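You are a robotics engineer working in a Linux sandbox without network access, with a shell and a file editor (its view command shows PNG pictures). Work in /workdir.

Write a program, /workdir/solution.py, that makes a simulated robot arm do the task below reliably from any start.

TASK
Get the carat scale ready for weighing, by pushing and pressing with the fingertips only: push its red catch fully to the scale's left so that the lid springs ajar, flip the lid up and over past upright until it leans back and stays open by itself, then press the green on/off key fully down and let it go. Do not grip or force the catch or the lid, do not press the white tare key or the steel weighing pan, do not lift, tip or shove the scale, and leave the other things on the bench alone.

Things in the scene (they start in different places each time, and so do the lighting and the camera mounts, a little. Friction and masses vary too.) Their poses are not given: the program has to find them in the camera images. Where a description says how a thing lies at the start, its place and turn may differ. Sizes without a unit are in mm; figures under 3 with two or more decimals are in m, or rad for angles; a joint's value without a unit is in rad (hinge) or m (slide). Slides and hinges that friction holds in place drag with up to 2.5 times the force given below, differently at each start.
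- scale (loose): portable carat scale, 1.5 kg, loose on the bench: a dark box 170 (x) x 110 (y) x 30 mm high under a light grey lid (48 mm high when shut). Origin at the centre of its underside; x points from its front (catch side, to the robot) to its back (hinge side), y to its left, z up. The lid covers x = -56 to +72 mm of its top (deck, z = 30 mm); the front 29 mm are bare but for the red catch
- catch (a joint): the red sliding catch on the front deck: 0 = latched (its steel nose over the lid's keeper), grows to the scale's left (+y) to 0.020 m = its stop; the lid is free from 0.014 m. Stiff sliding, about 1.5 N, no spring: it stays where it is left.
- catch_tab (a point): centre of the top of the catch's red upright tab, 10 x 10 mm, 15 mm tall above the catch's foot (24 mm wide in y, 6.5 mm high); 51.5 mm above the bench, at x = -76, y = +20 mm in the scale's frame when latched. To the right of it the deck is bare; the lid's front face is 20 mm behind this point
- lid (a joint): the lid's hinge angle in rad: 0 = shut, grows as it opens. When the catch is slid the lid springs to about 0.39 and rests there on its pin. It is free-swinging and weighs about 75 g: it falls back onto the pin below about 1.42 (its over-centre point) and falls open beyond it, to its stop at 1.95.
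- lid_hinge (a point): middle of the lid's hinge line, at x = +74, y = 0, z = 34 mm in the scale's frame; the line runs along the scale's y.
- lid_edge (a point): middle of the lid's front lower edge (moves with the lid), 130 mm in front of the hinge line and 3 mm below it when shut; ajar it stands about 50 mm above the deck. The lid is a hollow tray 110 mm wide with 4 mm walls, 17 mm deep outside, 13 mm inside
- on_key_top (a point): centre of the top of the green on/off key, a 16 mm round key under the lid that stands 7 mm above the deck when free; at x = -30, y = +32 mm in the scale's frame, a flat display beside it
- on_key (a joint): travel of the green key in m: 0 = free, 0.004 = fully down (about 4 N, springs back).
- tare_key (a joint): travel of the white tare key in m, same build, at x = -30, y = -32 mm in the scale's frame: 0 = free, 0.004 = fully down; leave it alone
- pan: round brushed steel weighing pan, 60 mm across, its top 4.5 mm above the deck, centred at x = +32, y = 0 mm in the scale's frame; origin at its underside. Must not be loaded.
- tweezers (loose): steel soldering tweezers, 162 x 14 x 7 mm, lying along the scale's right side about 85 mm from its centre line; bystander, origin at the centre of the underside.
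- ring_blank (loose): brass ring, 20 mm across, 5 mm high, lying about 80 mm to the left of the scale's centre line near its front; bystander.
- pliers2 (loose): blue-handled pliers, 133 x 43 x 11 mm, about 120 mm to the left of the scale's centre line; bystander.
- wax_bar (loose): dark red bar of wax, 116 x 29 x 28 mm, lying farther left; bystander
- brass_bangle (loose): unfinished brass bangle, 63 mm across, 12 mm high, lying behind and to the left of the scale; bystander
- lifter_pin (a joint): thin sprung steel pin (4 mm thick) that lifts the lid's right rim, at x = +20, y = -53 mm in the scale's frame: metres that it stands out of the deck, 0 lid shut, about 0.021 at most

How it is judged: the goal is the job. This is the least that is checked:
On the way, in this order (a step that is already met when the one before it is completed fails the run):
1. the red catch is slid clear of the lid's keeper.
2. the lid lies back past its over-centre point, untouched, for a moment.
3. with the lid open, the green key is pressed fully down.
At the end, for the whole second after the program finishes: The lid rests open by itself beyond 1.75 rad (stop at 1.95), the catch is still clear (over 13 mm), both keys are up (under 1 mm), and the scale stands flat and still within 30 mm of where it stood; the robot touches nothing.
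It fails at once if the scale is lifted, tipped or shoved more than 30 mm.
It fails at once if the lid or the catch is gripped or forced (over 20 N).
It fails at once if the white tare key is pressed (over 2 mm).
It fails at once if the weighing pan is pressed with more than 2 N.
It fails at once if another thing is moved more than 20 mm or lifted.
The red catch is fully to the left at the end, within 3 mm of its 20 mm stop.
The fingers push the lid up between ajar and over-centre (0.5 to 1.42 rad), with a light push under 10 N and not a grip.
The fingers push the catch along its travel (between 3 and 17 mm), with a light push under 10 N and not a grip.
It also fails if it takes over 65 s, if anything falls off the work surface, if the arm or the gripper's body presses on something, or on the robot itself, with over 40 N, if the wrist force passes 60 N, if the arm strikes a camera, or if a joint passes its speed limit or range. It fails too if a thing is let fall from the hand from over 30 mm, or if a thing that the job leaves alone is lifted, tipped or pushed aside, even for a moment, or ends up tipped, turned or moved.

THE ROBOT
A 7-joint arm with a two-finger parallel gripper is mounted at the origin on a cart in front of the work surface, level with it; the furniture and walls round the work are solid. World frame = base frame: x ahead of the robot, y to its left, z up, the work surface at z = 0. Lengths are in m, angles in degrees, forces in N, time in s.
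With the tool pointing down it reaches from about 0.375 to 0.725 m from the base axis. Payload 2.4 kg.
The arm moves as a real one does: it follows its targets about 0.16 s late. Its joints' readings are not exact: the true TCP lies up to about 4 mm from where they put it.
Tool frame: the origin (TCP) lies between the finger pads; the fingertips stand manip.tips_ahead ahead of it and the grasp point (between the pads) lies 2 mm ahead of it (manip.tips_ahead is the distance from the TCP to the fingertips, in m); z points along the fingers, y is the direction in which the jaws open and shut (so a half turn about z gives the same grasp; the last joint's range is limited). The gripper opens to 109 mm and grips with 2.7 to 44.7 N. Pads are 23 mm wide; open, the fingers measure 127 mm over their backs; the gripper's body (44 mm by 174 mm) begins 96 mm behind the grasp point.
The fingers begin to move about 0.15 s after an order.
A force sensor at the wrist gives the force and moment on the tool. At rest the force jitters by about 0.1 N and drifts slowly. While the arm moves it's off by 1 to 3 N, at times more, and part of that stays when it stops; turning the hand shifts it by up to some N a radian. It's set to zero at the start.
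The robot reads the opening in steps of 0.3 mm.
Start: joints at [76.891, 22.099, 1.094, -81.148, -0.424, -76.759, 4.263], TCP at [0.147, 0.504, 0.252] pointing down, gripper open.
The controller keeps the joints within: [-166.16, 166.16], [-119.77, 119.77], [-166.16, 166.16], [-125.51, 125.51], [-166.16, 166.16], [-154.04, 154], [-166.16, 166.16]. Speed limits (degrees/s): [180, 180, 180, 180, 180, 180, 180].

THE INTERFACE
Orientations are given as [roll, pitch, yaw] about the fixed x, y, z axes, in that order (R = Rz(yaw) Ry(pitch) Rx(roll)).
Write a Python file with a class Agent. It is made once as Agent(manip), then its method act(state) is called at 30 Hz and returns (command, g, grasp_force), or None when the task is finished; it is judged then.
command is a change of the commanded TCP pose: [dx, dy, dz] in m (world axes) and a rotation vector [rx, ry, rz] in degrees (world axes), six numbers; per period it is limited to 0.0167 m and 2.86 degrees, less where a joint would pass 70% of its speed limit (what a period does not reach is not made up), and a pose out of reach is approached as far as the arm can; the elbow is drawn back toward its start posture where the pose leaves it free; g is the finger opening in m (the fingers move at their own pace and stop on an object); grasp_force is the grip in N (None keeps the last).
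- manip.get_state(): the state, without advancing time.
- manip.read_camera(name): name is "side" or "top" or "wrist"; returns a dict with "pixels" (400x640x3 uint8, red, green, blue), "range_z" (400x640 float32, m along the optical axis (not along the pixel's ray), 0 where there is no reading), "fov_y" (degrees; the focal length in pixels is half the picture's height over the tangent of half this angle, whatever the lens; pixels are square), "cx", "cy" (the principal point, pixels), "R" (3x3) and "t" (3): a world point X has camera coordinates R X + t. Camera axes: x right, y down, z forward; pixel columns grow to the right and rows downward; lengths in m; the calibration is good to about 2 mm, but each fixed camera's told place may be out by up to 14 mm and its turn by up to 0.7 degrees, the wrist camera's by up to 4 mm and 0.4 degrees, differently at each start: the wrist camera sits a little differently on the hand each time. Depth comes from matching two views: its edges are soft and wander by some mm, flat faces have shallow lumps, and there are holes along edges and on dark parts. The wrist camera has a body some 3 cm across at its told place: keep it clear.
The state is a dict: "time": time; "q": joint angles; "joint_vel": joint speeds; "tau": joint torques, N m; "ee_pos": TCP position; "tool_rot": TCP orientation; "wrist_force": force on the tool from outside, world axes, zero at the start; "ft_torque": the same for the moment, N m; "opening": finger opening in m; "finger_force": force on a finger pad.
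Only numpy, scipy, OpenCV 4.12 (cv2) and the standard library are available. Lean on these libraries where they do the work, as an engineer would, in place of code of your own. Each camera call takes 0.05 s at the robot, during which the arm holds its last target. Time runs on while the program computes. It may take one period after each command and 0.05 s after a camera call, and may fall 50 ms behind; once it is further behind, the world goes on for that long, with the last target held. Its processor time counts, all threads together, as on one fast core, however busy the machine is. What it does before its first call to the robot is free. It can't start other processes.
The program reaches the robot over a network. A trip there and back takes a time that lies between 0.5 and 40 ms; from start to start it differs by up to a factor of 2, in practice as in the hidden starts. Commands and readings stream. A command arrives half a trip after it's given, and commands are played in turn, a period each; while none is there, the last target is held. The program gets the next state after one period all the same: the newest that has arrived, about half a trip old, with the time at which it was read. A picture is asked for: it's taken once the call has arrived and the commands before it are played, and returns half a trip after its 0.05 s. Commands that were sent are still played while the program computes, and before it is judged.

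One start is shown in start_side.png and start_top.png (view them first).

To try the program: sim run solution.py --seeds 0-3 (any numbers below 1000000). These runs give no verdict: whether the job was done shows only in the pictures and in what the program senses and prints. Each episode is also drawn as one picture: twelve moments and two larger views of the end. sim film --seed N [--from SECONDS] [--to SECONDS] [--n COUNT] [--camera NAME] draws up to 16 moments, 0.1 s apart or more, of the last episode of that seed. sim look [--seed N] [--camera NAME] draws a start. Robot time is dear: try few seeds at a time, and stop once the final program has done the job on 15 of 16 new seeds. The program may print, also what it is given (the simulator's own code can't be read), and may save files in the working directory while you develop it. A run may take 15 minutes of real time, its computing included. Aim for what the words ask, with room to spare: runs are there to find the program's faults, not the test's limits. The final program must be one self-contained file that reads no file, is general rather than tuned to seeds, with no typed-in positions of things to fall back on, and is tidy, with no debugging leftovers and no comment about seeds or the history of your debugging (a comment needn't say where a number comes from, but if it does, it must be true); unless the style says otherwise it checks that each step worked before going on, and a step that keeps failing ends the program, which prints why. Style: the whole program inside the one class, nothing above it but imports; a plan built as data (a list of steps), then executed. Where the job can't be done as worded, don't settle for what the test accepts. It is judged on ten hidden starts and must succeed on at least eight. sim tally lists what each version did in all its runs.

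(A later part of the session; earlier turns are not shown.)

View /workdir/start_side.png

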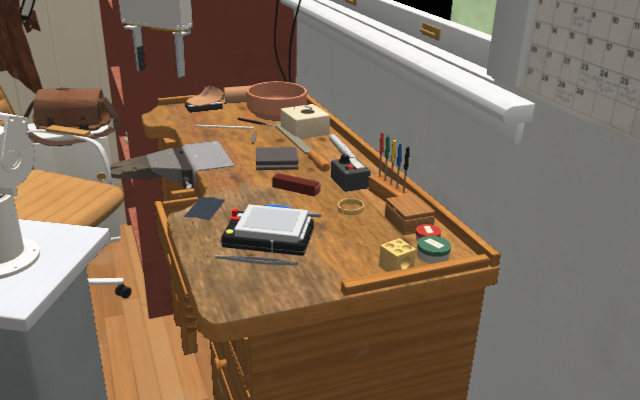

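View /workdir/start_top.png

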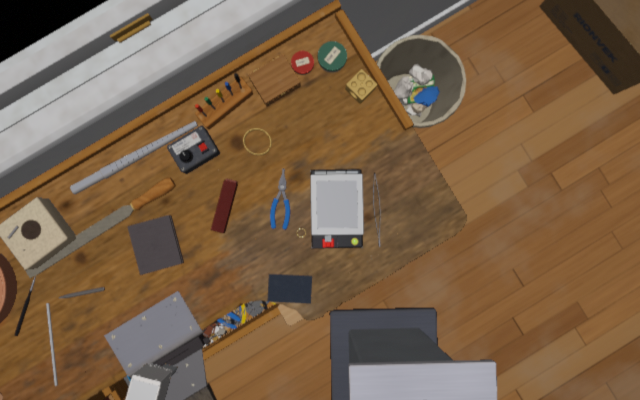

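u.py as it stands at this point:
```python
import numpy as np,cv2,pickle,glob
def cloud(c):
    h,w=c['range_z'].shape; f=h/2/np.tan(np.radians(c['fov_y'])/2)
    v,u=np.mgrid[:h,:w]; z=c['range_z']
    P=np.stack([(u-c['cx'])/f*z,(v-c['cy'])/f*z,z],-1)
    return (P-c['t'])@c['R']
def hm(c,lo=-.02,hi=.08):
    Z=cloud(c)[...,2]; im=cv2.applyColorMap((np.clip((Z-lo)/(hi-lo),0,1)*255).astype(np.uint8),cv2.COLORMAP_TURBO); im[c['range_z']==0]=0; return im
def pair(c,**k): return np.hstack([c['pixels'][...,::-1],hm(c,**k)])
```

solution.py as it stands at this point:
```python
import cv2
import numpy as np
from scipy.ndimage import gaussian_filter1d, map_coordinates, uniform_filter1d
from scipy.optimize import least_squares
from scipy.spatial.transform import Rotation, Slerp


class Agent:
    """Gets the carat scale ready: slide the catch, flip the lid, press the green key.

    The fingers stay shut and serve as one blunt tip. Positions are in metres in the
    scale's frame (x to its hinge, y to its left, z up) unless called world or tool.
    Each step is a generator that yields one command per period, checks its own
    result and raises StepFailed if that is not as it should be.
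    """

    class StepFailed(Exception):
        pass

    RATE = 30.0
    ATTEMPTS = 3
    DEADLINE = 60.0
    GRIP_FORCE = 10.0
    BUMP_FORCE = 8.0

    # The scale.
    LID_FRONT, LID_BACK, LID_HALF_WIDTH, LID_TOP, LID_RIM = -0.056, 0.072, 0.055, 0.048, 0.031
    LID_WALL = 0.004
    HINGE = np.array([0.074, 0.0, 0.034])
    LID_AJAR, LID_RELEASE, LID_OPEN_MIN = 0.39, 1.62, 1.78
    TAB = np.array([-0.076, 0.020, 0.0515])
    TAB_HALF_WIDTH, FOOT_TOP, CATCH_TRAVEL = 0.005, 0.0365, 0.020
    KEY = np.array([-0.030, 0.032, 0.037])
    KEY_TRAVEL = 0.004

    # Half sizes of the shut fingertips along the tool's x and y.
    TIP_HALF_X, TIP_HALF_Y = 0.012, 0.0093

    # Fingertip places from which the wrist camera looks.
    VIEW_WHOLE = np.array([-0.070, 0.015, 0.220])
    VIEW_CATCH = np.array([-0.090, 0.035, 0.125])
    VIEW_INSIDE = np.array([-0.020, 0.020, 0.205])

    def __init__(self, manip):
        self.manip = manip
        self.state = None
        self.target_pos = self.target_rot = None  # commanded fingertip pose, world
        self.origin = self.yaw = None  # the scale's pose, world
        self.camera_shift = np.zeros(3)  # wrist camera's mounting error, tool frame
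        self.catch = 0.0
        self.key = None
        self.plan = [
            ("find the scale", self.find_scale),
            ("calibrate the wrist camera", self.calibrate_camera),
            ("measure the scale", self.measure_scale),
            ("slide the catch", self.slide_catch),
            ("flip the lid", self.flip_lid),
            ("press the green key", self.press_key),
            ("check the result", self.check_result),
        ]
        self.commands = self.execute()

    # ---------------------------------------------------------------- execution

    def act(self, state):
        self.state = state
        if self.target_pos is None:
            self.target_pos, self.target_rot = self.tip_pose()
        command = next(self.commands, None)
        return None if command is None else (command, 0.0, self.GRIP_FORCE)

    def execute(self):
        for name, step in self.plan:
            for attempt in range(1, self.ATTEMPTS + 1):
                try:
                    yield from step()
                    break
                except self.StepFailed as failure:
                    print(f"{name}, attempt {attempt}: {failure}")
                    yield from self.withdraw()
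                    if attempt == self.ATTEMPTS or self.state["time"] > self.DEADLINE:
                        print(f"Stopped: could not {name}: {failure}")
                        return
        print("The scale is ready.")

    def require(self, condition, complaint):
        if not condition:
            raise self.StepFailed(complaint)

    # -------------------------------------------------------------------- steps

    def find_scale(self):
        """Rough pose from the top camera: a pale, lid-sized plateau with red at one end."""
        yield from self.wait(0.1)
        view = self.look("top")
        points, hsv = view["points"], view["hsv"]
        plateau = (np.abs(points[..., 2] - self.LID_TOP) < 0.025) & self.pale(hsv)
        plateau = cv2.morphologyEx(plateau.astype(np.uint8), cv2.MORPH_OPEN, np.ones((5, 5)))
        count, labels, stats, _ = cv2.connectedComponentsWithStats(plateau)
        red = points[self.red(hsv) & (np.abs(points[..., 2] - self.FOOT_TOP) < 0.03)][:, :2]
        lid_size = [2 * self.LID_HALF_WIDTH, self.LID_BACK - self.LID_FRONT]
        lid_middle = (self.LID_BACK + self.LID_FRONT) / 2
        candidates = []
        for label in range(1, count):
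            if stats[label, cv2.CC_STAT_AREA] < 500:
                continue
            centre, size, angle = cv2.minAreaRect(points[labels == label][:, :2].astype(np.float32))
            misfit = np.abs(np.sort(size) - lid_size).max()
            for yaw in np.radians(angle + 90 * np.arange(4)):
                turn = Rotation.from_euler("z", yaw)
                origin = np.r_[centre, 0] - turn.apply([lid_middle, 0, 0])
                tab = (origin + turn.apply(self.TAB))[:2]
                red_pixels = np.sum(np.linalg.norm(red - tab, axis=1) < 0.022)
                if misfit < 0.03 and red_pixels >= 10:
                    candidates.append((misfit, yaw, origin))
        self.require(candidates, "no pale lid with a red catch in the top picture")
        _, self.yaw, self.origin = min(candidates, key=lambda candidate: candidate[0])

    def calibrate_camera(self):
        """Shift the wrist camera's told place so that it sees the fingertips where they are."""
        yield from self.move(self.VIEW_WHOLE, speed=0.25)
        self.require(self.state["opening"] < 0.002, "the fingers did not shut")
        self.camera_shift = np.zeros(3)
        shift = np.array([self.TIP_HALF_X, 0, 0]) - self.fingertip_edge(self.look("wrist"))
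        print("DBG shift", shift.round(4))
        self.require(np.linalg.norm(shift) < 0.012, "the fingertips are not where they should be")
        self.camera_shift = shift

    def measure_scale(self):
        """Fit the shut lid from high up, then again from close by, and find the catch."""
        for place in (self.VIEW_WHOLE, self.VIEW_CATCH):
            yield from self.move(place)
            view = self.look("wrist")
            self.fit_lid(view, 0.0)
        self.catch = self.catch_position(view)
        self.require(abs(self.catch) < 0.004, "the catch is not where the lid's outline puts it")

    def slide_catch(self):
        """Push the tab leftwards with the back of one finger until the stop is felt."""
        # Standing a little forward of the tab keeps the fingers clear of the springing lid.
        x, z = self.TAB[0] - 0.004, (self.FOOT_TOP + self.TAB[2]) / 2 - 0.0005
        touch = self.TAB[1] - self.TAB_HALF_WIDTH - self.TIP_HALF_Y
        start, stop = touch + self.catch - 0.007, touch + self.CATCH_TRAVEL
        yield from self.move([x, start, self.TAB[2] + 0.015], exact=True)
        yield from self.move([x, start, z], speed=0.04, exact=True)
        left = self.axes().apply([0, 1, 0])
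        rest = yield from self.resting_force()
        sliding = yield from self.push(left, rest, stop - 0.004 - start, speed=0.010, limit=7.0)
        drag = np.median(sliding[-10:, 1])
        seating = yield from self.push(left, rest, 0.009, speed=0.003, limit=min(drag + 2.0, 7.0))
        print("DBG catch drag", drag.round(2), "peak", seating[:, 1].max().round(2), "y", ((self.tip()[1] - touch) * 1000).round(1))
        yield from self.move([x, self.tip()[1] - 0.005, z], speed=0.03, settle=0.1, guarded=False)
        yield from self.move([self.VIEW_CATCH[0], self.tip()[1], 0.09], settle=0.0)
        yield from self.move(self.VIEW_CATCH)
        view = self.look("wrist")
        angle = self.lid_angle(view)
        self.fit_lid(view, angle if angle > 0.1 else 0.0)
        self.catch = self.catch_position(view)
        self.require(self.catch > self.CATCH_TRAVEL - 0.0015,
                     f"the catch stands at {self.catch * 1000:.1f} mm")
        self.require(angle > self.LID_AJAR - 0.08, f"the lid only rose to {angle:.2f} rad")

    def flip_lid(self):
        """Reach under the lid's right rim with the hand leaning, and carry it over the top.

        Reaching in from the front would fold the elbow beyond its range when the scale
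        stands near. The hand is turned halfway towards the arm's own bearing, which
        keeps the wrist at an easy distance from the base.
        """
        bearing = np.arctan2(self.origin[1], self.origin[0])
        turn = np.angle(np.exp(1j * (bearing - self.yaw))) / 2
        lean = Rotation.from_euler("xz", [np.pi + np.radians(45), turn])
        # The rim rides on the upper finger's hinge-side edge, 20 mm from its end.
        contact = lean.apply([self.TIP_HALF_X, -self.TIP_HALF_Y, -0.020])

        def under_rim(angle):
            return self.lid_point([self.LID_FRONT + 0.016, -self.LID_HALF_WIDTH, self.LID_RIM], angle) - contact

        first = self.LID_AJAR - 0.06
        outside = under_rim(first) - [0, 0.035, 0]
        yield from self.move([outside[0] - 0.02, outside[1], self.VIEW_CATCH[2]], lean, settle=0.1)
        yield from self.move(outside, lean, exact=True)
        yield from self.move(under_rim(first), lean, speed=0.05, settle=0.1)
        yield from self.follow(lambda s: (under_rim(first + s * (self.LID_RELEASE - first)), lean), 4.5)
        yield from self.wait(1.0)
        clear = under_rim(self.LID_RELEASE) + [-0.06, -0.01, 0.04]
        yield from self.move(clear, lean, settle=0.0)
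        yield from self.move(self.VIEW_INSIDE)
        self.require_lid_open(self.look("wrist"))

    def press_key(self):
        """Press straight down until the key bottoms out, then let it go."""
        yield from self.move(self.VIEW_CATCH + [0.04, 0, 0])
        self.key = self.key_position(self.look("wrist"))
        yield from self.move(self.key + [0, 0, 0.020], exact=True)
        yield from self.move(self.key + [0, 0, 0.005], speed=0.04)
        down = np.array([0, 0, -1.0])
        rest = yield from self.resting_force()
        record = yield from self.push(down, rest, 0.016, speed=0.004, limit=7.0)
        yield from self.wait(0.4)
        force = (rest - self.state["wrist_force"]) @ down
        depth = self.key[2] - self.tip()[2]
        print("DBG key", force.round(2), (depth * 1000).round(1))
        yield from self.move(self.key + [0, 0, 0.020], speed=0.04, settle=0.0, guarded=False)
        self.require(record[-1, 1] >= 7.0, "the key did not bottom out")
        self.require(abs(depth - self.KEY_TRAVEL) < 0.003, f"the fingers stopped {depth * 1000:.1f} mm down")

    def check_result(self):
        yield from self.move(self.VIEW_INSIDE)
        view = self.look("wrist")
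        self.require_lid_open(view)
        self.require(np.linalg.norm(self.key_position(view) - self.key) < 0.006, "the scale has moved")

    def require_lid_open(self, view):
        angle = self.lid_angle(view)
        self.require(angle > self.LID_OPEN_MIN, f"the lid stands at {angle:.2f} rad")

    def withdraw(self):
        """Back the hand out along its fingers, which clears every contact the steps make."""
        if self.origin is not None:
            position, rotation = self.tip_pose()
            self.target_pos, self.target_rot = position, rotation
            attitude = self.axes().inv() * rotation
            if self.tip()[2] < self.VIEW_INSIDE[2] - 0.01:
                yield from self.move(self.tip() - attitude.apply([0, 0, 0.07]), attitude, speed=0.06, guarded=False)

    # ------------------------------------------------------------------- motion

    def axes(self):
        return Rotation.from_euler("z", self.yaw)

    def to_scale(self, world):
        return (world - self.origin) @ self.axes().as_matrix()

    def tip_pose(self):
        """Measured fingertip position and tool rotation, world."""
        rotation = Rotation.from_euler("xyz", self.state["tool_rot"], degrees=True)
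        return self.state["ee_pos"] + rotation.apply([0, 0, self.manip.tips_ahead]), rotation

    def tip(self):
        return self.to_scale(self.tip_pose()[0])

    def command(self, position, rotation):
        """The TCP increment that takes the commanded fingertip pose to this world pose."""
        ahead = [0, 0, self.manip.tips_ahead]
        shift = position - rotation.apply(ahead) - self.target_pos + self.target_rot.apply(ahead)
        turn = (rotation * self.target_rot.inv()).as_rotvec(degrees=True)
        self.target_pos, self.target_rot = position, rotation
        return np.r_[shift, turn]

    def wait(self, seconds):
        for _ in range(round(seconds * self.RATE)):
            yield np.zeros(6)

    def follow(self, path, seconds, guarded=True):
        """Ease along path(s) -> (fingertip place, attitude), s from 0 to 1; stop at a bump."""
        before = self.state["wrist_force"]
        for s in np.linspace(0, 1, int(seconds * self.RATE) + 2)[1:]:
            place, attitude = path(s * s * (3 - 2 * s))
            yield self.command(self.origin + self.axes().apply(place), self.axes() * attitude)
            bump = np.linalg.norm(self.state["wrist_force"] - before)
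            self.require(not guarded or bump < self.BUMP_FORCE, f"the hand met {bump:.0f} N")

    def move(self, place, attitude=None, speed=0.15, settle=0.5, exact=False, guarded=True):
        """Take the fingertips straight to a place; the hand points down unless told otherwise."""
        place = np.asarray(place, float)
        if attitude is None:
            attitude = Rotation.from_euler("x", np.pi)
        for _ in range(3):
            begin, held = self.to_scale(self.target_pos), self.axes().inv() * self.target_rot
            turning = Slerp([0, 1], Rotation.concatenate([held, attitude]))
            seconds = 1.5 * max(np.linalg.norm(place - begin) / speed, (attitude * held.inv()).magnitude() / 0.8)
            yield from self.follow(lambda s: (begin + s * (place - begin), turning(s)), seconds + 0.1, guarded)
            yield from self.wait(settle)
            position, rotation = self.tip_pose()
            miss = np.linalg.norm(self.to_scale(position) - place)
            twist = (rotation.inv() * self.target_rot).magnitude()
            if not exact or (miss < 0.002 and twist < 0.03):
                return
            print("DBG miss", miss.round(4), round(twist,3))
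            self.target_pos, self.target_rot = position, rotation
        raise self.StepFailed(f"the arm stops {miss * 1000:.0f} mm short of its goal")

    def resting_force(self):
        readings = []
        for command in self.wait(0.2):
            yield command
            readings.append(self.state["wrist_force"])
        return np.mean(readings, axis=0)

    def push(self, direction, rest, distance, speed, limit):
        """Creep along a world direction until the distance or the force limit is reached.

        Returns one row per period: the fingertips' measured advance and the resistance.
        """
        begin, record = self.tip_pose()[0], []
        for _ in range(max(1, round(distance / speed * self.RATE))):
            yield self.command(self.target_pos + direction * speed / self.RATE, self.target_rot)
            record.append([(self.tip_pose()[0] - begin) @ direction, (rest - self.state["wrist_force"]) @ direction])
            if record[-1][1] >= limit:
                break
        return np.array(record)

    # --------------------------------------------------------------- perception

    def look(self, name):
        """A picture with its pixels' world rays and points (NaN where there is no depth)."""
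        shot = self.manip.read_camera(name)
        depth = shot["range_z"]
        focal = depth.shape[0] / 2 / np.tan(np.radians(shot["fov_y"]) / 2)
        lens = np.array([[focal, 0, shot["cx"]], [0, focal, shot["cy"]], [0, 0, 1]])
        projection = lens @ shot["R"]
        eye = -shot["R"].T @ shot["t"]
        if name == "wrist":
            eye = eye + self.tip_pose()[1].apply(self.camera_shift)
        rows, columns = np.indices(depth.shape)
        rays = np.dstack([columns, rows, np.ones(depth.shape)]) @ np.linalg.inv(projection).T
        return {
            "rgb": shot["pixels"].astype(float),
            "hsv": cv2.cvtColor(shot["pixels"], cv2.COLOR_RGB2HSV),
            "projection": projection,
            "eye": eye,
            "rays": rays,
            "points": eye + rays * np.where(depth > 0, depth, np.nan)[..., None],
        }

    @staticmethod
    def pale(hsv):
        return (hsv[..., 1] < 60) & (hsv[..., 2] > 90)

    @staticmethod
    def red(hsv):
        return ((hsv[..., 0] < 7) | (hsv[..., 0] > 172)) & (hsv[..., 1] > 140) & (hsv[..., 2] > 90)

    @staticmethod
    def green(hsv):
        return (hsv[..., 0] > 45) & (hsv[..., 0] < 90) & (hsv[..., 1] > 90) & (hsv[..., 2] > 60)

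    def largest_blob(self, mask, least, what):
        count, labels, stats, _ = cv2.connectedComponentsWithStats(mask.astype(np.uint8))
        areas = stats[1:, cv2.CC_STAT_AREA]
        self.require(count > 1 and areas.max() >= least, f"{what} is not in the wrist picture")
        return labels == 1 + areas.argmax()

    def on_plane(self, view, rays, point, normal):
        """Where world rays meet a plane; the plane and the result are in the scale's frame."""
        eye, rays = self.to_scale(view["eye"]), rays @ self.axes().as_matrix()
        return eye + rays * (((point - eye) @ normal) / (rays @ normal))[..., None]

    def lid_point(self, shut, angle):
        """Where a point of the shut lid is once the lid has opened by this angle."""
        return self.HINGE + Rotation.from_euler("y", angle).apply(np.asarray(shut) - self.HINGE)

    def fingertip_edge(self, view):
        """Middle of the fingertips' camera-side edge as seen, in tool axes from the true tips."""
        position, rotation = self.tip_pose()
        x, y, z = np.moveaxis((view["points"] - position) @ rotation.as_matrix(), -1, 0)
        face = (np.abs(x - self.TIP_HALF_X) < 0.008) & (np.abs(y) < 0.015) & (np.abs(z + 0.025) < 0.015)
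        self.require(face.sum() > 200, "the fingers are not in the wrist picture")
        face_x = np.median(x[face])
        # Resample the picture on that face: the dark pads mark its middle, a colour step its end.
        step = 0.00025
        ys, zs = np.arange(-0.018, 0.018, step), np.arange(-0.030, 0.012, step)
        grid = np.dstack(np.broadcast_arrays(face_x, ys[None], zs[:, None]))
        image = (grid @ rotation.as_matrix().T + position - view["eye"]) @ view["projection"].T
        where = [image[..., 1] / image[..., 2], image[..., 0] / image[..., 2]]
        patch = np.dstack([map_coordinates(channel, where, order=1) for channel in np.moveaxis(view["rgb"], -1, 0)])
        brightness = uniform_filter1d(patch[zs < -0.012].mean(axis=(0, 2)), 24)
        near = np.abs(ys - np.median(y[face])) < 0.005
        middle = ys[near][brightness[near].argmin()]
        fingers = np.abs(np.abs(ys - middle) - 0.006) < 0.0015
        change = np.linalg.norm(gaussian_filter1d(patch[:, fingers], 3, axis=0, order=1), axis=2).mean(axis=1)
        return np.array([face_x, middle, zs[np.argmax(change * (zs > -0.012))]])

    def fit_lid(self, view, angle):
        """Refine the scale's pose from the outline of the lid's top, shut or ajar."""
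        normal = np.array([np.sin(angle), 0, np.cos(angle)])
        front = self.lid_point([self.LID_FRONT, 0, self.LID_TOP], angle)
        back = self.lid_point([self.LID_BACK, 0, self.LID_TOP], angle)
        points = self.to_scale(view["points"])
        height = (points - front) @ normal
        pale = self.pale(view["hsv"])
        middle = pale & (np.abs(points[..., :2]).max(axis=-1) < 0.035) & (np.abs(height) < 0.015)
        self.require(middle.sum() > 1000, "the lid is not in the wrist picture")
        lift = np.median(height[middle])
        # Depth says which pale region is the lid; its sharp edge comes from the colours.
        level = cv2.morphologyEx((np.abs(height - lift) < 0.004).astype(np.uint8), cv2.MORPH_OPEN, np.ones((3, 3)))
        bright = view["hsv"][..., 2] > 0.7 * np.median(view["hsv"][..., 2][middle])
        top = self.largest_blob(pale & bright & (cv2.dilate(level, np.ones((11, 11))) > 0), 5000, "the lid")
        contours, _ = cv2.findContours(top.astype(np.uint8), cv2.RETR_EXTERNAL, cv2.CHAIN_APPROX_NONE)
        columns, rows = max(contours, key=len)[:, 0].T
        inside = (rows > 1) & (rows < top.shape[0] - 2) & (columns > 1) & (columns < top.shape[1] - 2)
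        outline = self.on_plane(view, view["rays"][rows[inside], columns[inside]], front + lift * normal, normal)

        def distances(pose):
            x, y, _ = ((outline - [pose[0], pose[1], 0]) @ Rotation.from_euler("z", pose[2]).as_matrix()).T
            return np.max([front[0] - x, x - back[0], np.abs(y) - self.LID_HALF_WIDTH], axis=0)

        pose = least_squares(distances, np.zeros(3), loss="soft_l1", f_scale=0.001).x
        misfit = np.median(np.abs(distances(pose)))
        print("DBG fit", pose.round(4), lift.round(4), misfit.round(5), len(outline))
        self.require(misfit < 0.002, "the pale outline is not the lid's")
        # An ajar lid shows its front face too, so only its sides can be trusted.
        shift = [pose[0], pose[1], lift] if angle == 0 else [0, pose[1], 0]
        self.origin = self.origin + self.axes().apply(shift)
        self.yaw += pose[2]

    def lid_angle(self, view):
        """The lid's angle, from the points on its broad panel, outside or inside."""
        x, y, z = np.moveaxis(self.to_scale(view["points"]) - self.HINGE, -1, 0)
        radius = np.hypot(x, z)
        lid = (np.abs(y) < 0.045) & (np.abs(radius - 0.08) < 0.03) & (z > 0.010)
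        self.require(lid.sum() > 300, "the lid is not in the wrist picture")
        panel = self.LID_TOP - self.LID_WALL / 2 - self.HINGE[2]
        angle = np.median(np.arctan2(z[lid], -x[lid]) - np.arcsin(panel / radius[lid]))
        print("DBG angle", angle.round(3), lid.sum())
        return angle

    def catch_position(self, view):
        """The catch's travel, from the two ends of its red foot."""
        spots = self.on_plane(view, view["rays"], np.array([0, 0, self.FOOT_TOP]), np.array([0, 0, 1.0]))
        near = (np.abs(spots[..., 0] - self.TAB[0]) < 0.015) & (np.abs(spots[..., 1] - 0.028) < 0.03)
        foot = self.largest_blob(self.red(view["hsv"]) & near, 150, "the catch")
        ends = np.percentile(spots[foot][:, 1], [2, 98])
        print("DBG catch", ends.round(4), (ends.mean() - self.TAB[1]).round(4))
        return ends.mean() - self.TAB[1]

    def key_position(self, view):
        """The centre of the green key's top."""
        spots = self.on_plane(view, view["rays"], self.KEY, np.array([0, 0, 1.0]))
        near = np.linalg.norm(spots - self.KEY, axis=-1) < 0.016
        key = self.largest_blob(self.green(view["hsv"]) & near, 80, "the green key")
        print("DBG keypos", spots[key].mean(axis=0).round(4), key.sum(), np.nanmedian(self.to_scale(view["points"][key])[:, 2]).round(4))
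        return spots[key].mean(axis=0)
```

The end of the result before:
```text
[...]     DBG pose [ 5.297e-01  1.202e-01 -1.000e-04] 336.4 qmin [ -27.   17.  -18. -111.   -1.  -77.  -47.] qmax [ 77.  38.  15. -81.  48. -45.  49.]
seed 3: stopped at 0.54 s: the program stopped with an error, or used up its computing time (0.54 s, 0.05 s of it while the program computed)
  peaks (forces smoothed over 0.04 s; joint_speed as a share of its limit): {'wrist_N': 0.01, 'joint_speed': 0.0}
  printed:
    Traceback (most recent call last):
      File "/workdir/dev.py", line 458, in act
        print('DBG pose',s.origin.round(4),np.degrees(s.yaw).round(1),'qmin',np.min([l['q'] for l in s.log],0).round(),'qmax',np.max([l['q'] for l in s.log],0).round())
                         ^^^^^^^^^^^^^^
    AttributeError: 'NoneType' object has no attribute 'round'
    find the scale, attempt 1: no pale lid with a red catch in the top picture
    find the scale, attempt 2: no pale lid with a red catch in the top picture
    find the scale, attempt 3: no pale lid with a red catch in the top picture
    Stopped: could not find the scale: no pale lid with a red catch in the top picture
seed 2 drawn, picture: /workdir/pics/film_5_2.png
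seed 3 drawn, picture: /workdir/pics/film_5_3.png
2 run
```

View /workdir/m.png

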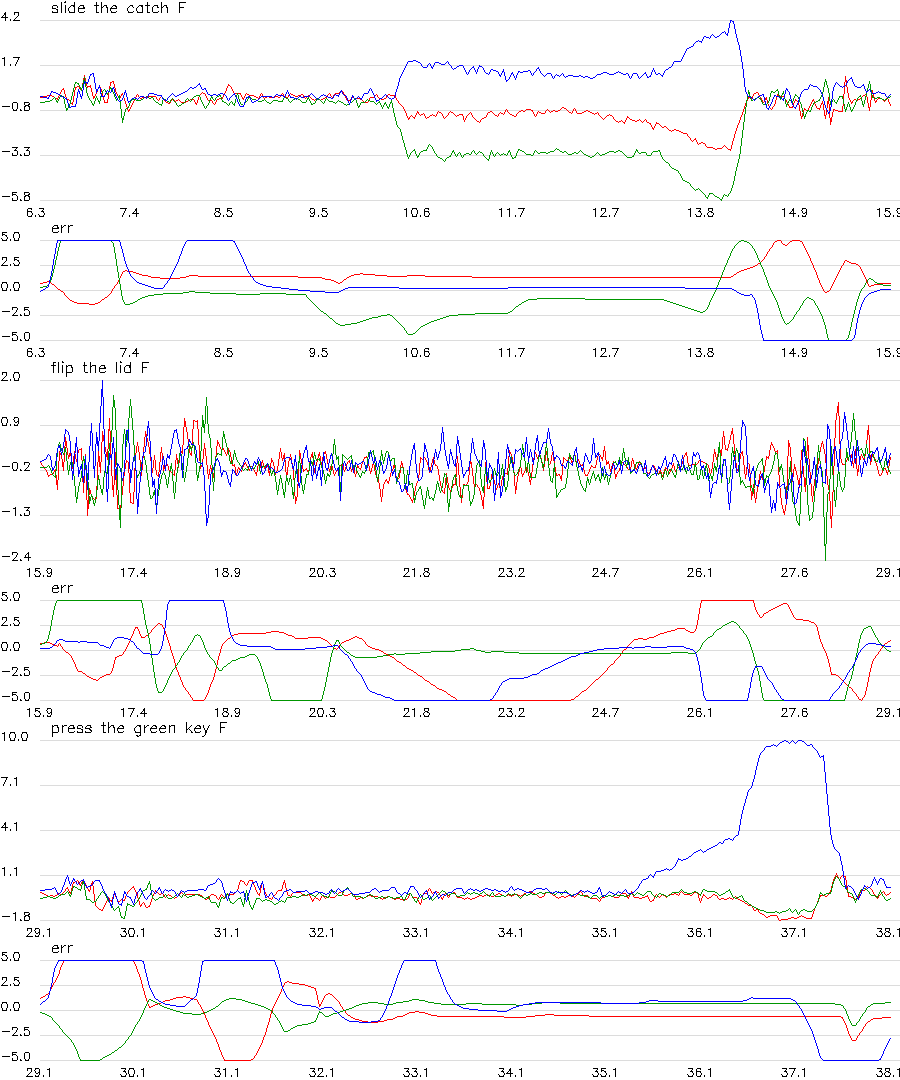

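```bash
cd /workdir; cat > probe2.py <<'E'
import pickle,time
class Agent:
    def __init__(s,m): s.m=m
    def act(s,st):
        pickle.dump(s.m.read_camera('top'),open(f'data/t_{int(time.time()*1000)}.pkl','wb'))
E
sim run probe2.py --seeds 3-18 | tail -1
cat > top.py <<'E'
from u import *
from solution import Agent
class M:
    tips_ahead=.014
    def read_camera(s,n): return s.c
ims=[]
for f in sorted(glob.glob('data/t_*')):
    m=M();a=Agent(m);m.c=pickle.load(open(f,'rb'))
    try: list(a.find_scale());print(a.origin.round(3),np.degrees(a.yaw).round(1))
    except Exception as e: print(e)
    v=a.look('top');im=m.c['pixels'][...,::-1].copy();k=im.copy()
    k[(abs(v['points'][...,2]-.048)<.025)&a.pale(v['hsv'])]=(255,0,0);k[a.red(v['hsv'])]=(0,255,0)
    ims.append(np.hstack([im[80:290,250:460],k[80:290,250:460]]))
cv2.imwrite('m.png',np.vstack([np.hstack(ims[i:i+4]) for i in range(0,16,4)]))
E
python top.py
```

View /workdir/m.png

```text
16 run
no pale lid with a red catch in the top picture
[0.538 0.222 0.   ] 26.4
[0.576 0.194 0.   ] 8.4
[0.5   0.123 0.   ] 33.4
[0.566 0.204 0.   ] 6.3
[0.573 0.113 0.   ] 26.7
[0.42  0.565 0.   ] 101.5
[0.504 0.25  0.   ] 16.5
[0.556 0.122 0.   ] 334.1
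[0.563 0.208 0.   ] 349.5
no pale lid with a red catch in the top picture
[0.499 0.039 0.   ] 32.2
no pale lid with a red catch in the top picture
[0.533 0.182 0.   ] 17.4
[0.499 0.093 0.   ] 24.0
[0.514 0.141 0.   ] 359.9
```

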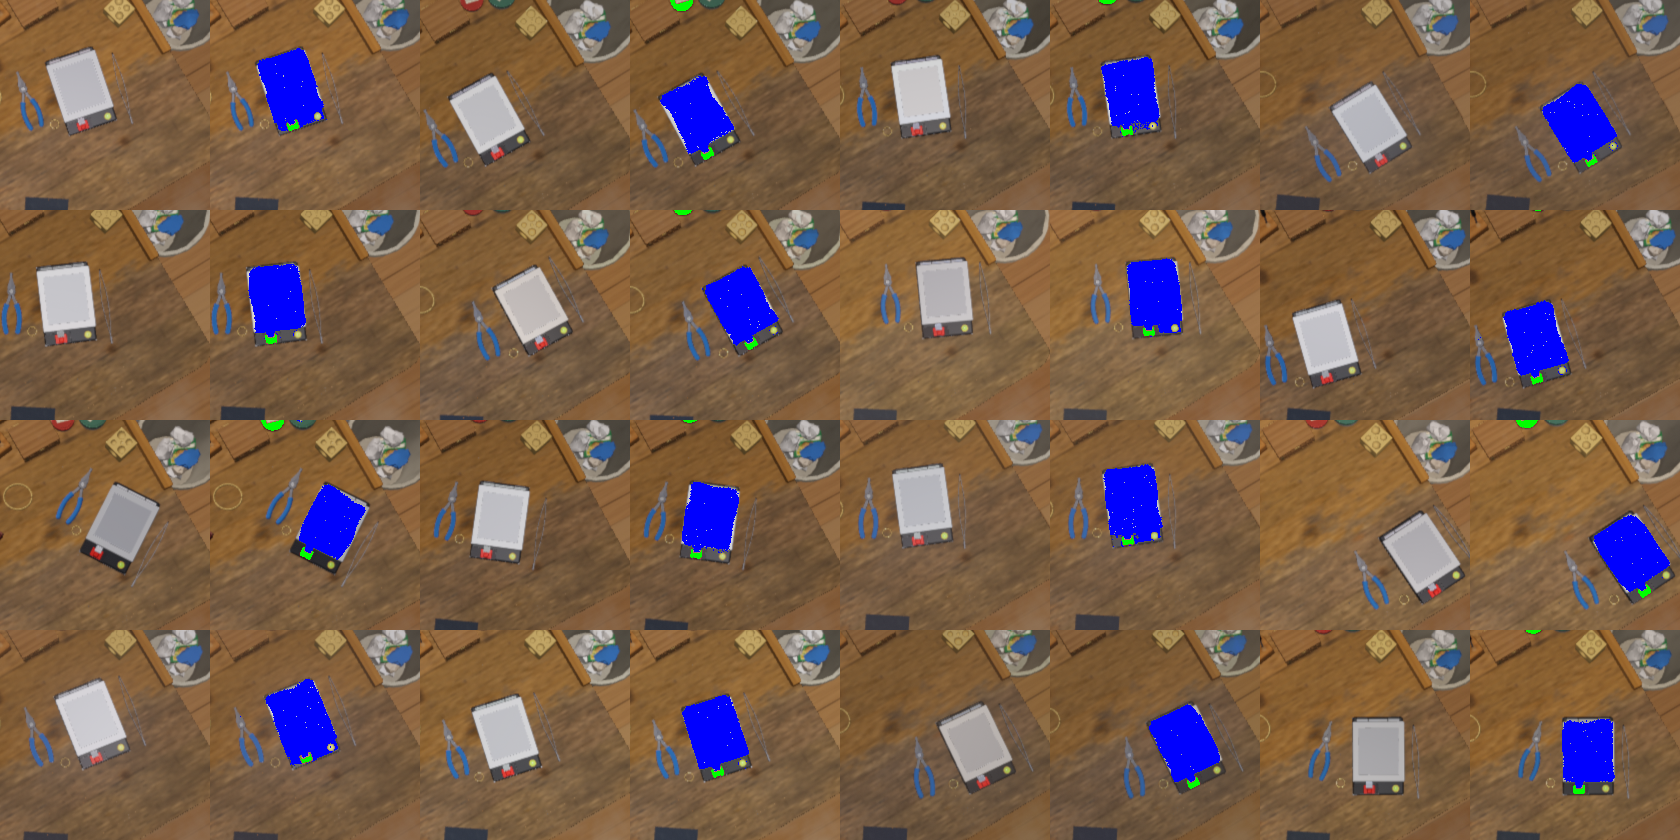

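```bash
cd /workdir; python - <<'E'
s=open('solution.py').read()
a=s.index('    def find_scale');b=s.index('    def calibrate_camera')
s=s[:a]+'''    def find_scale(self):
        """Rough pose from the top camera: a pale, lid-sized plateau with the catch at one end."""
        yield from self.wait(0.1)
        view = self.look("top")
        points, value = view["points"], view["hsv"][..., 2]
        pale, red = self.pale(view["hsv"]), self.red(view["hsv"])
        plateau = self.opened(pale & (np.abs(points[..., 2] - self.LID_TOP) < 0.025), 3)
        count, labels, stats, _ = cv2.connectedComponentsWithStats(plateau.astype(np.uint8))
        lid_size = [2 * self.LID_HALF_WIDTH, self.LID_BACK - self.LID_FRONT]
        lid_middle = (self.LID_BACK + self.LID_FRONT) / 2
        candidates = []
        for label in np.flatnonzero(stats[1:, cv2.CC_STAT_AREA] > 800) + 1:
            # Glare can make the deck pale too, but it stays darker than the lid.
            blob = labels == label
            bright = value > 0.75 * np.median(value[blob])
            lid = self.opened(self.grown(blob, 9) & pale & bright, 11)
            if not lid.any():
                continue
            drop = np.median(points[blob][:, 2]) - view["eye"][2]
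            spots = (view["eye"] + view["rays"] * drop / view["rays"][..., 2:])[..., :2]
            centre, size, angle = cv2.minAreaRect(spots[lid].astype(np.float32))
            misfit = np.abs(np.sort(size) - lid_size).max()
            if misfit > 0.018:
                continue
            for yaw in np.radians(angle + 90 * np.arange(4)):
                turn = Rotation.from_euler("z", yaw)
                origin = np.r_[centre, 0] - turn.apply([lid_middle, 0, 0])
                tab, deck = origin + turn.apply([self.TAB, self.TAB * [1, -0.5, 1]])
                at_tab = np.linalg.norm(spots - tab[:2], axis=-1) < 0.018
                at_deck = np.linalg.norm(spots - deck[:2], axis=-1) < 0.008
                if red[at_tab].sum() >= 15 and np.mean(~bright[at_deck] & ~red[at_deck]) > 0.5:
                    candidates.append((misfit, yaw, origin))
                    print("DBG top", np.round(size, 3), red[at_tab].sum(), np.median(view["hsv"][at_tab & red], axis=0), np.median(value[at_deck]) / np.median(value[blob]))
        self.require(candidates, "no pale lid with a red catch in the top picture")
        _, self.yaw, self.origin = min(candidates, key=lambda candidate: candidate[0])

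'''+s[b:]
s=s.replace('''    def largest_blob(''','''    @staticmethod
    def opened(mask, size):
        disc = cv2.getStructuringElement(cv2.MORPH_ELLIPSE, (size, size))
        return cv2.morphologyEx(mask.astype(np.uint8), cv2.MORPH_OPEN, disc) > 0

    @staticmethod
    def grown(mask, size):
        return cv2.dilate(mask.astype(np.uint8), np.ones((size, size))) > 0

    def largest_blob(''')
s=s.replace('''cv2.morphologyEx((np.abs(height - lift) < 0.004).astype(np.uint8), cv2.MORPH_OPEN, np.ones((3, 3)))''','''self.opened(np.abs(height - lift) < 0.004, 3)''')
s=s.replace('(cv2.dilate(level, np.ones((11, 11))) > 0)','self.grown(level, 11)')
s=s.replace("((hsv[..., 0] < 7) | (hsv[..., 0] > 172)) & (hsv[..., 1] > 140) & (hsv[..., 2] > 90)","((hsv[..., 0] < 6) | (hsv[..., 0] > 172)) & (hsv[..., 1] > 90) & (hsv[..., 2] > 80)")
open('solution.py','w').write(s)
E
python top.py
python -c "
from u import *
log,p=pickle.load(open(sorted(glob.glob('data/r_*'))[-1],'rb'))
a=[c['pixels'][...,::-1] for c in p[2:8]]
cv2.imwrite('m.png',np.vstack([np.hstack(a[:3]),np.hstack(a[3:])]))"
```

View /workdir/m.png

```bash
cd /workdir; sim film --seed 2 --from 19 --to 27 --n 16 --camera wrist
```

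```text
DBG top [0.135 0.111] 87 [  1. 174. 191.] 0.518324607329843
[0.581 0.194 0.   ] 17.8
DBG top [0.136 0.11 ] 102 [  1. 177. 195.] 0.3958333333333333
[0.542 0.224 0.   ] 26.7
DBG top [0.133 0.109] 90 [  1.  170.5 192. ] 0.4729064039408867
[0.579 0.197 0.   ] 6.7
DBG top [0.136 0.11 ] 91 [  1. 165. 187.] 0.45
[0.502 0.126 0.   ] 33.1
DBG top [0.133 0.111] 101 [  1. 169. 202.] 0.4306930693069307
[0.569 0.205 0.   ] 6.1
DBG top [0.135 0.111] 94 [  2.  178.  196.5] 0.44041450777202074
[0.574 0.115 0.   ] 26.7
DBG top [0.135 0.11 ] 94 [  1.  171.5 188. ] 0.5164835164835165
[0.587 0.13  0.   ] 3.7
DBG top [0.135 0.11 ] 99 [  1. 181. 188.] 0.415
[0.505 0.251 0.   ] 16.2
DBG top [0.111 0.138] 96 [  1. 208. 167.] 0.2903225806451613
[0.559 0.12  0.   ] 333.8
DBG top [0.111 0.136] 91 [  1. 172. 192.] 0.4720812182741117
[0.568 0.204 0.   ] 353.5
DBG top [0.137 0.111] 92 [  1.  161.5 193.5] 0.49473684210526314
[0.601 0.212 0.   ] 6.7
DBG top [0.137 0.111] 104 [  1.  189.5 192.5] 0.4301675977653631
[0.502 0.043 0.   ] 32.3
DBG top [0.133 0.109] 84 [  1. 144. 202.] 0.5240384615384616
[0.583 0.188 0.   ] 21.5
DBG top [0.135 0.11 ] 99 [  1. 188. 205.] 0.40404040404040403
[0.536 0.184 0.   ] 17.3
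DBG top [0.137 0.11 ] 100 [  1. 180. 180.] 0.3941176470588235
[0.502 0.096 0.   ] 24.1
DBG top [0.108 0.135] 96 [  1.  186.5 165.5] 0.4166666666666667
[0.518 0.139 0.   ] 359.3
```

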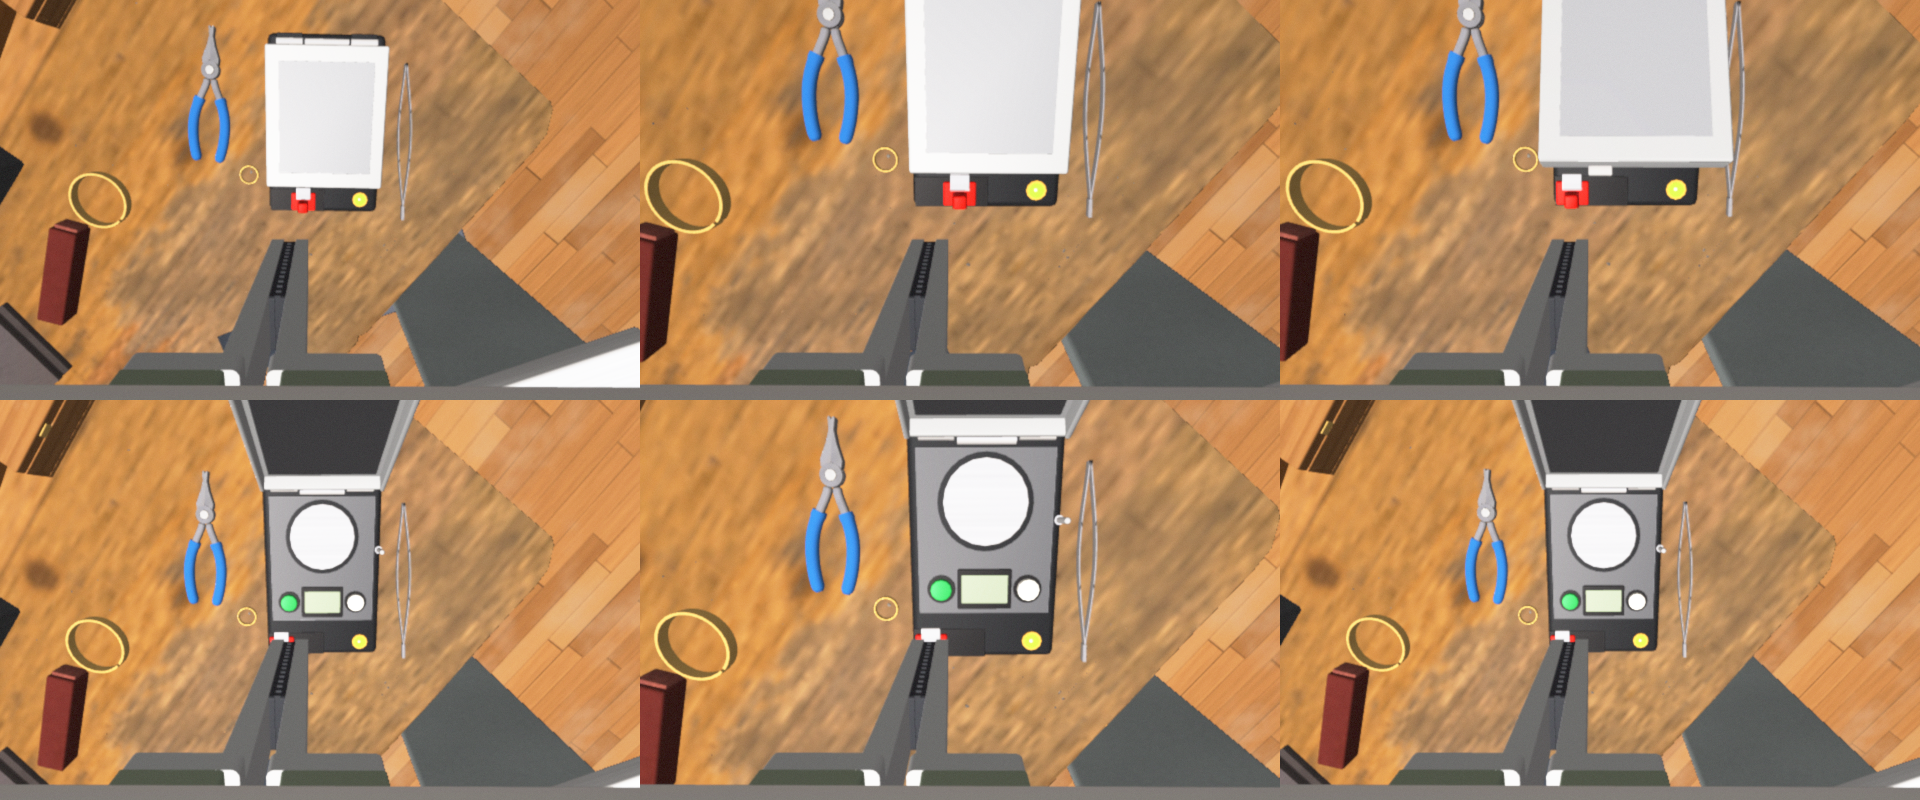

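```text
picture: /workdir/pics/part_0_2.png
```

View /workdir/pics/part_0_2.png

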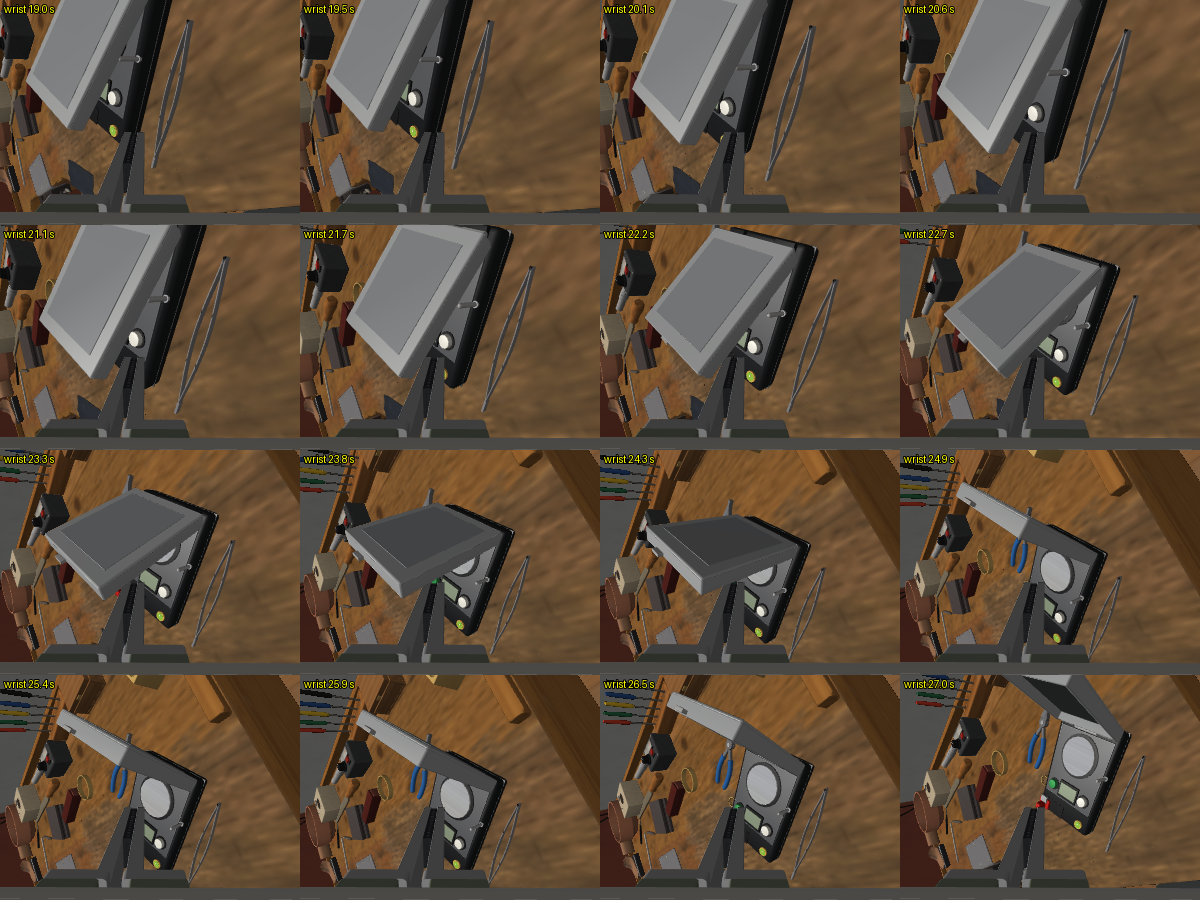

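```bash
cd /workdir; python - <<'E'
s=open('solution.py').read()
def rep(a,b):
    global s
    assert a in s,a
    s=s.replace(a,b)
rep('DEADLINE = 60.0','LAST_RETRY = 55.0');rep('self.DEADLINE','self.LAST_RETRY')
rep('''    BUMP_FORCE = 8.0
''','''    PUSH_FORCE = 7.0
    BUMP_FORCE = 8.0
''')
rep('[-0.020, 0.020, 0.205]','[-0.020, -0.020, 0.205]')
rep('''        self.key = None
''','''        self.seating_force = 3.0
        self.key = None
''')
rep('speed=0.010, limit=7.0)','speed=0.010, limit=self.PUSH_FORCE)')
rep('''        seating = yield from self.push(left, rest, 0.009, speed=0.003, limit=min(drag + 2.0, 7.0))
''','''        # The stop shows as a rise above the drag; each new attempt leans a little harder.
        self.seating_force = min(max(drag + 2.0, self.seating_force + 1.0), self.PUSH_FORCE)
        seating = yield from self.push(left, rest, 0.009, speed=0.003, limit=self.seating_force)
''')
a=s.index('        record = yield from self.push(down');b=s.index('    def require_lid_open')
s=s[:a]+'''        record = yield from self.push(down, rest, 0.016, speed=0.004, limit=self.PUSH_FORCE)
        yield from self.wait(0.3)
        yield from self.move(self.key + [0, 0, 0.020], speed=0.04, settle=0.0, guarded=False)
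        advance, force = record.T
        self.require(force[-1] >= self.PUSH_FORCE, "the key did not bottom out")
        stroke = advance[-1] - advance[force < 0.8].max(initial=0.0)
        print("DBG key stroke", (stroke * 1000).round(1), "depth", (advance[-1] * 1000 - 5).round(1))
        self.require(stroke > 0.7 * self.KEY_TRAVEL, f"the key only gave {stroke * 1000:.1f} mm")

    def check_result(self):
        """With the hand clear: the lid is open, the catch is left and the scale has stayed put."""
        yield from self.move(self.VIEW_INSIDE)
        view = self.look("wrist")
        self.require_lid_open(view)
        self.require(np.linalg.norm(self.key_position(view) - self.key) < 0.006, "the scale has moved")
        self.require(self.catch_position(view) > self.CATCH_TRAVEL - 0.003, "the catch has slid back")

'''+s[b:]
rep('miss < 0.002 and','miss < 0.0025 and')
open('solution.py','w').write(s)
w=open('wrap.txt').read()
w=w.replace("if r is None:","if r is None and s.log:")
open('wrap.txt','w').write(w)
E
cat solution.py wrap.txt > dev.py; sim run dev.py --seeds 3,11,13,14 || sim run dev.py --seeds 11-14
```

```text
seed 3: ran (48.05 s, 0.07 s of it while the program computed)
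  peaks (forces smoothed over 0.04 s; joint_speed as a share of its limit): {'wrist_N': 9.81, 'joint_speed': 0.27}
  printed:
    DBG top [0.135 0.111] 87 [  1. 173. 191.] 0.518324607329843
    DBG shift [ 0.0013 -0.0005 -0.    ]
    DBG fit [ 0.001   0.0146 -0.0065] 0.0016 0.0009 558
    DBG fit [-0.0005 -0.0008 -0.0023] -0.0003 0.00099 500
    DBG catch [0.0082 0.0314] -0.0002
    DBG catch drag 2.76 peak 4.19 y 23.3
    DBG angle 0.406 15708
    DBG fit [-0.0046  0.0017 -0.0294] -0.0021 0.00088 547
    DBG catch [0.0283 0.052 ] 0.0202
    DBG angle 1.904 5821
    DBG keypos [-0.0298  0.0321  0.037 ] 378 0.0362
    DBG miss 0.0039 0.005
    DBG miss 0.0044 0.007
    DBG miss 0.0035 0.006
    press the green key, attempt 1: the arm stops 4 mm short of its goal
    DBG keypos [-0.0299  0.0321  0.037 ] 375 0.0364
    DBG key stroke 4.2 depth 5.9
    DBG angle 1.903 5967
    DBG keypos [-0.0296  0.0329  0.037 ] 230 0.037
    DBG catch [0.0294 0.053 ] 0.0212
    The scale is ready.
    DBG pose [0.5765 0.2092 0.0013] 15.7 qmin [-17.  18. -13. -96.  -4. -86. -35.] qmax [ 77.  54.  25. -54.  31. -50.  14.]
seed 11: ran (41.68 s, 0.18 s of it while the program computed)
  peaks (forces smoothed over 0.04 s; joint_speed as a share of its limit): {'wrist_N': 9.12, 'joint_speed': 0.5}
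  printed:
    DBG top [0.111 0.137] 95 [  1. 209. 168.] 0.2903225806451613
    DBG shift [ 0.0046 -0.0015 -0.0033]
    DBG fit [ 0.01    0.0071 -0.0088] 0.0005 0.00078 549
    DBG fit [-0.      0.     -0.0015] 0.0002 0.00071 506
    DBG catch [0.008  0.0323] 0.0002
    DBG catch drag 1.65 peak 4.14 y 20.6
    DBG angle 0.408 15214
    DBG fit [-0.002  -0.     -0.0024] -0.0021 0.00058 537
    DBG catch [0.0274 0.0516] 0.0195
    DBG angle 1.91 6790
    DBG keypos [-0.0304  0.0323  0.037 ] 408 0.0361
    DBG key stroke 4.0 depth 5.1
    DBG angle 1.908 6818
    DBG keypos [-0.0302  0.0321  0.037 ] 251 0.0355
    DBG catch [0.028  0.0517] 0.0198
    The scale is ready.
    DBG pose [0.5713 0.1218 0.0007] 333.1 qmin [ -27.   18.  -18. -107.   -2.  -77.  -41.] qmax [ 77.  40.  17. -79.  47. -49.  51.]
seed 13: ran (47.68 s, 0.08 s of it while the program computed)
  peaks (forces smoothed over 0.04 s; joint_speed as a share of its limit): {'wrist_N': 9.54, 'joint_speed': 0.34}
  printed:
    DBG top [0.137 0.111] 93 [  1. 161. 193.] 0.49473684210526314
    DBG shift [ 0.0016 -0.0025 -0.0005]
    DBG fit [-0.0205 -0.0055  0.0004] 0.0007 0.00068 548
    DBG fit [-0.0011 -0.0006 -0.0002] 0.0004 0.00057 505
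    DBG catch [0.0083 0.0322] 0.0002
    DBG catch drag 1.73 peak 4.22 y 20.2
    DBG angle 0.409 15770
    DBG fit [-0.0043 -0.0001  0.0063] -0.0022 0.00051 525
    DBG catch [0.0285 0.0529] 0.0207
    DBG angle 1.915 5917
    DBG keypos [-0.0298  0.0326  0.037 ] 377 0.0352
    DBG miss 0.0029 0.004
    DBG miss 0.0036 0.006
    DBG miss 0.0038 0.007
    press the green key, attempt 1: the arm stops 4 mm short of its goal
    DBG keypos [-0.0299  0.0326  0.037 ] 380 0.0353
    DBG key stroke 3.8 depth 5.4
    DBG angle 1.916 5816
    DBG keypos [-0.0291  0.0329  0.037 ] 229 0.0355
    DBG catch [0.0289 0.0531] 0.021
    The scale is ready.
    DBG pose [0.5799 0.2038 0.001 ] 6.8 qmin [-19.  20. -12. -95.  -3. -82. -35.] qmax [ 77.  51.  24. -59.  33. -50.  23.]
seed 14: ran (47.63 s, 0.09 s of it while the program computed)
  peaks (forces smoothed over 0.04 s; joint_speed as a share of its limit): {'wrist_N': 2.18, 'joint_speed': 0.15}
  printed:
    DBG top [0.137 0.111] 104 [  1.  189.  192.5] 0.4301675977653631
    DBG shift [ 0.0031 -0.0015 -0.0085]
    DBG fit [-0.0069 -0.0051 -0.0154] 0.0071 0.00072 555
    DBG fit [-0.0012 -0.001   0.0001] 0.0003 0.00055 498
    DBG catch [0.0084 0.0317] 0.0
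    DBG catch drag 0.17 peak 0.32 y 23.2
    DBG angle 0.025 12577
    DBG fit [-0.0002 -0.      0.001 ] -0.0 0.00057 494
    DBG catch [0.0082 0.0321] 0.0001
    slide the catch, attempt 1: the catch stands at 0.1 mm
    DBG catch drag 1.35 peak 1.62 y 24.0
    DBG angle 0.026 12659
    DBG fit [ 0.     -0.     -0.0011] 0.0 0.00054 492
    DBG catch [0.0084 0.0322] 0.0003
    slide the catch, attempt 2: the catch stands at 0.3 mm
    DBG catch drag 1.1 peak 1.57 y 24.5
    DBG angle 0.026 12583
    DBG fit [-0.0002  0.     -0.0006] 0.0 0.00059 493
    DBG catch [0.0083 0.0321] 0.0002
    slide the catch, attempt 3: the catch stands at 0.2 mm
    Stopped: could not slide the catch: the catch stands at 0.2 mm
    DBG pose [0.4976 0.0328 0.0075] 31.4 qmin [   7.    9.  -20. -116.   -0.  -77.  -32.] qmax [ 77.  25.   1. -81.   5. -41.   4.]
seed 3 drawn, picture: /workdir/pics/film_25_3.png
seed 11 drawn, picture: /workdir/pics/film_25_11.png
seed 13 drawn, picture: /workdir/pics/film_25_13.png
seed 14 drawn, picture: /workdir/pics/film_25_14.png
4 run
```

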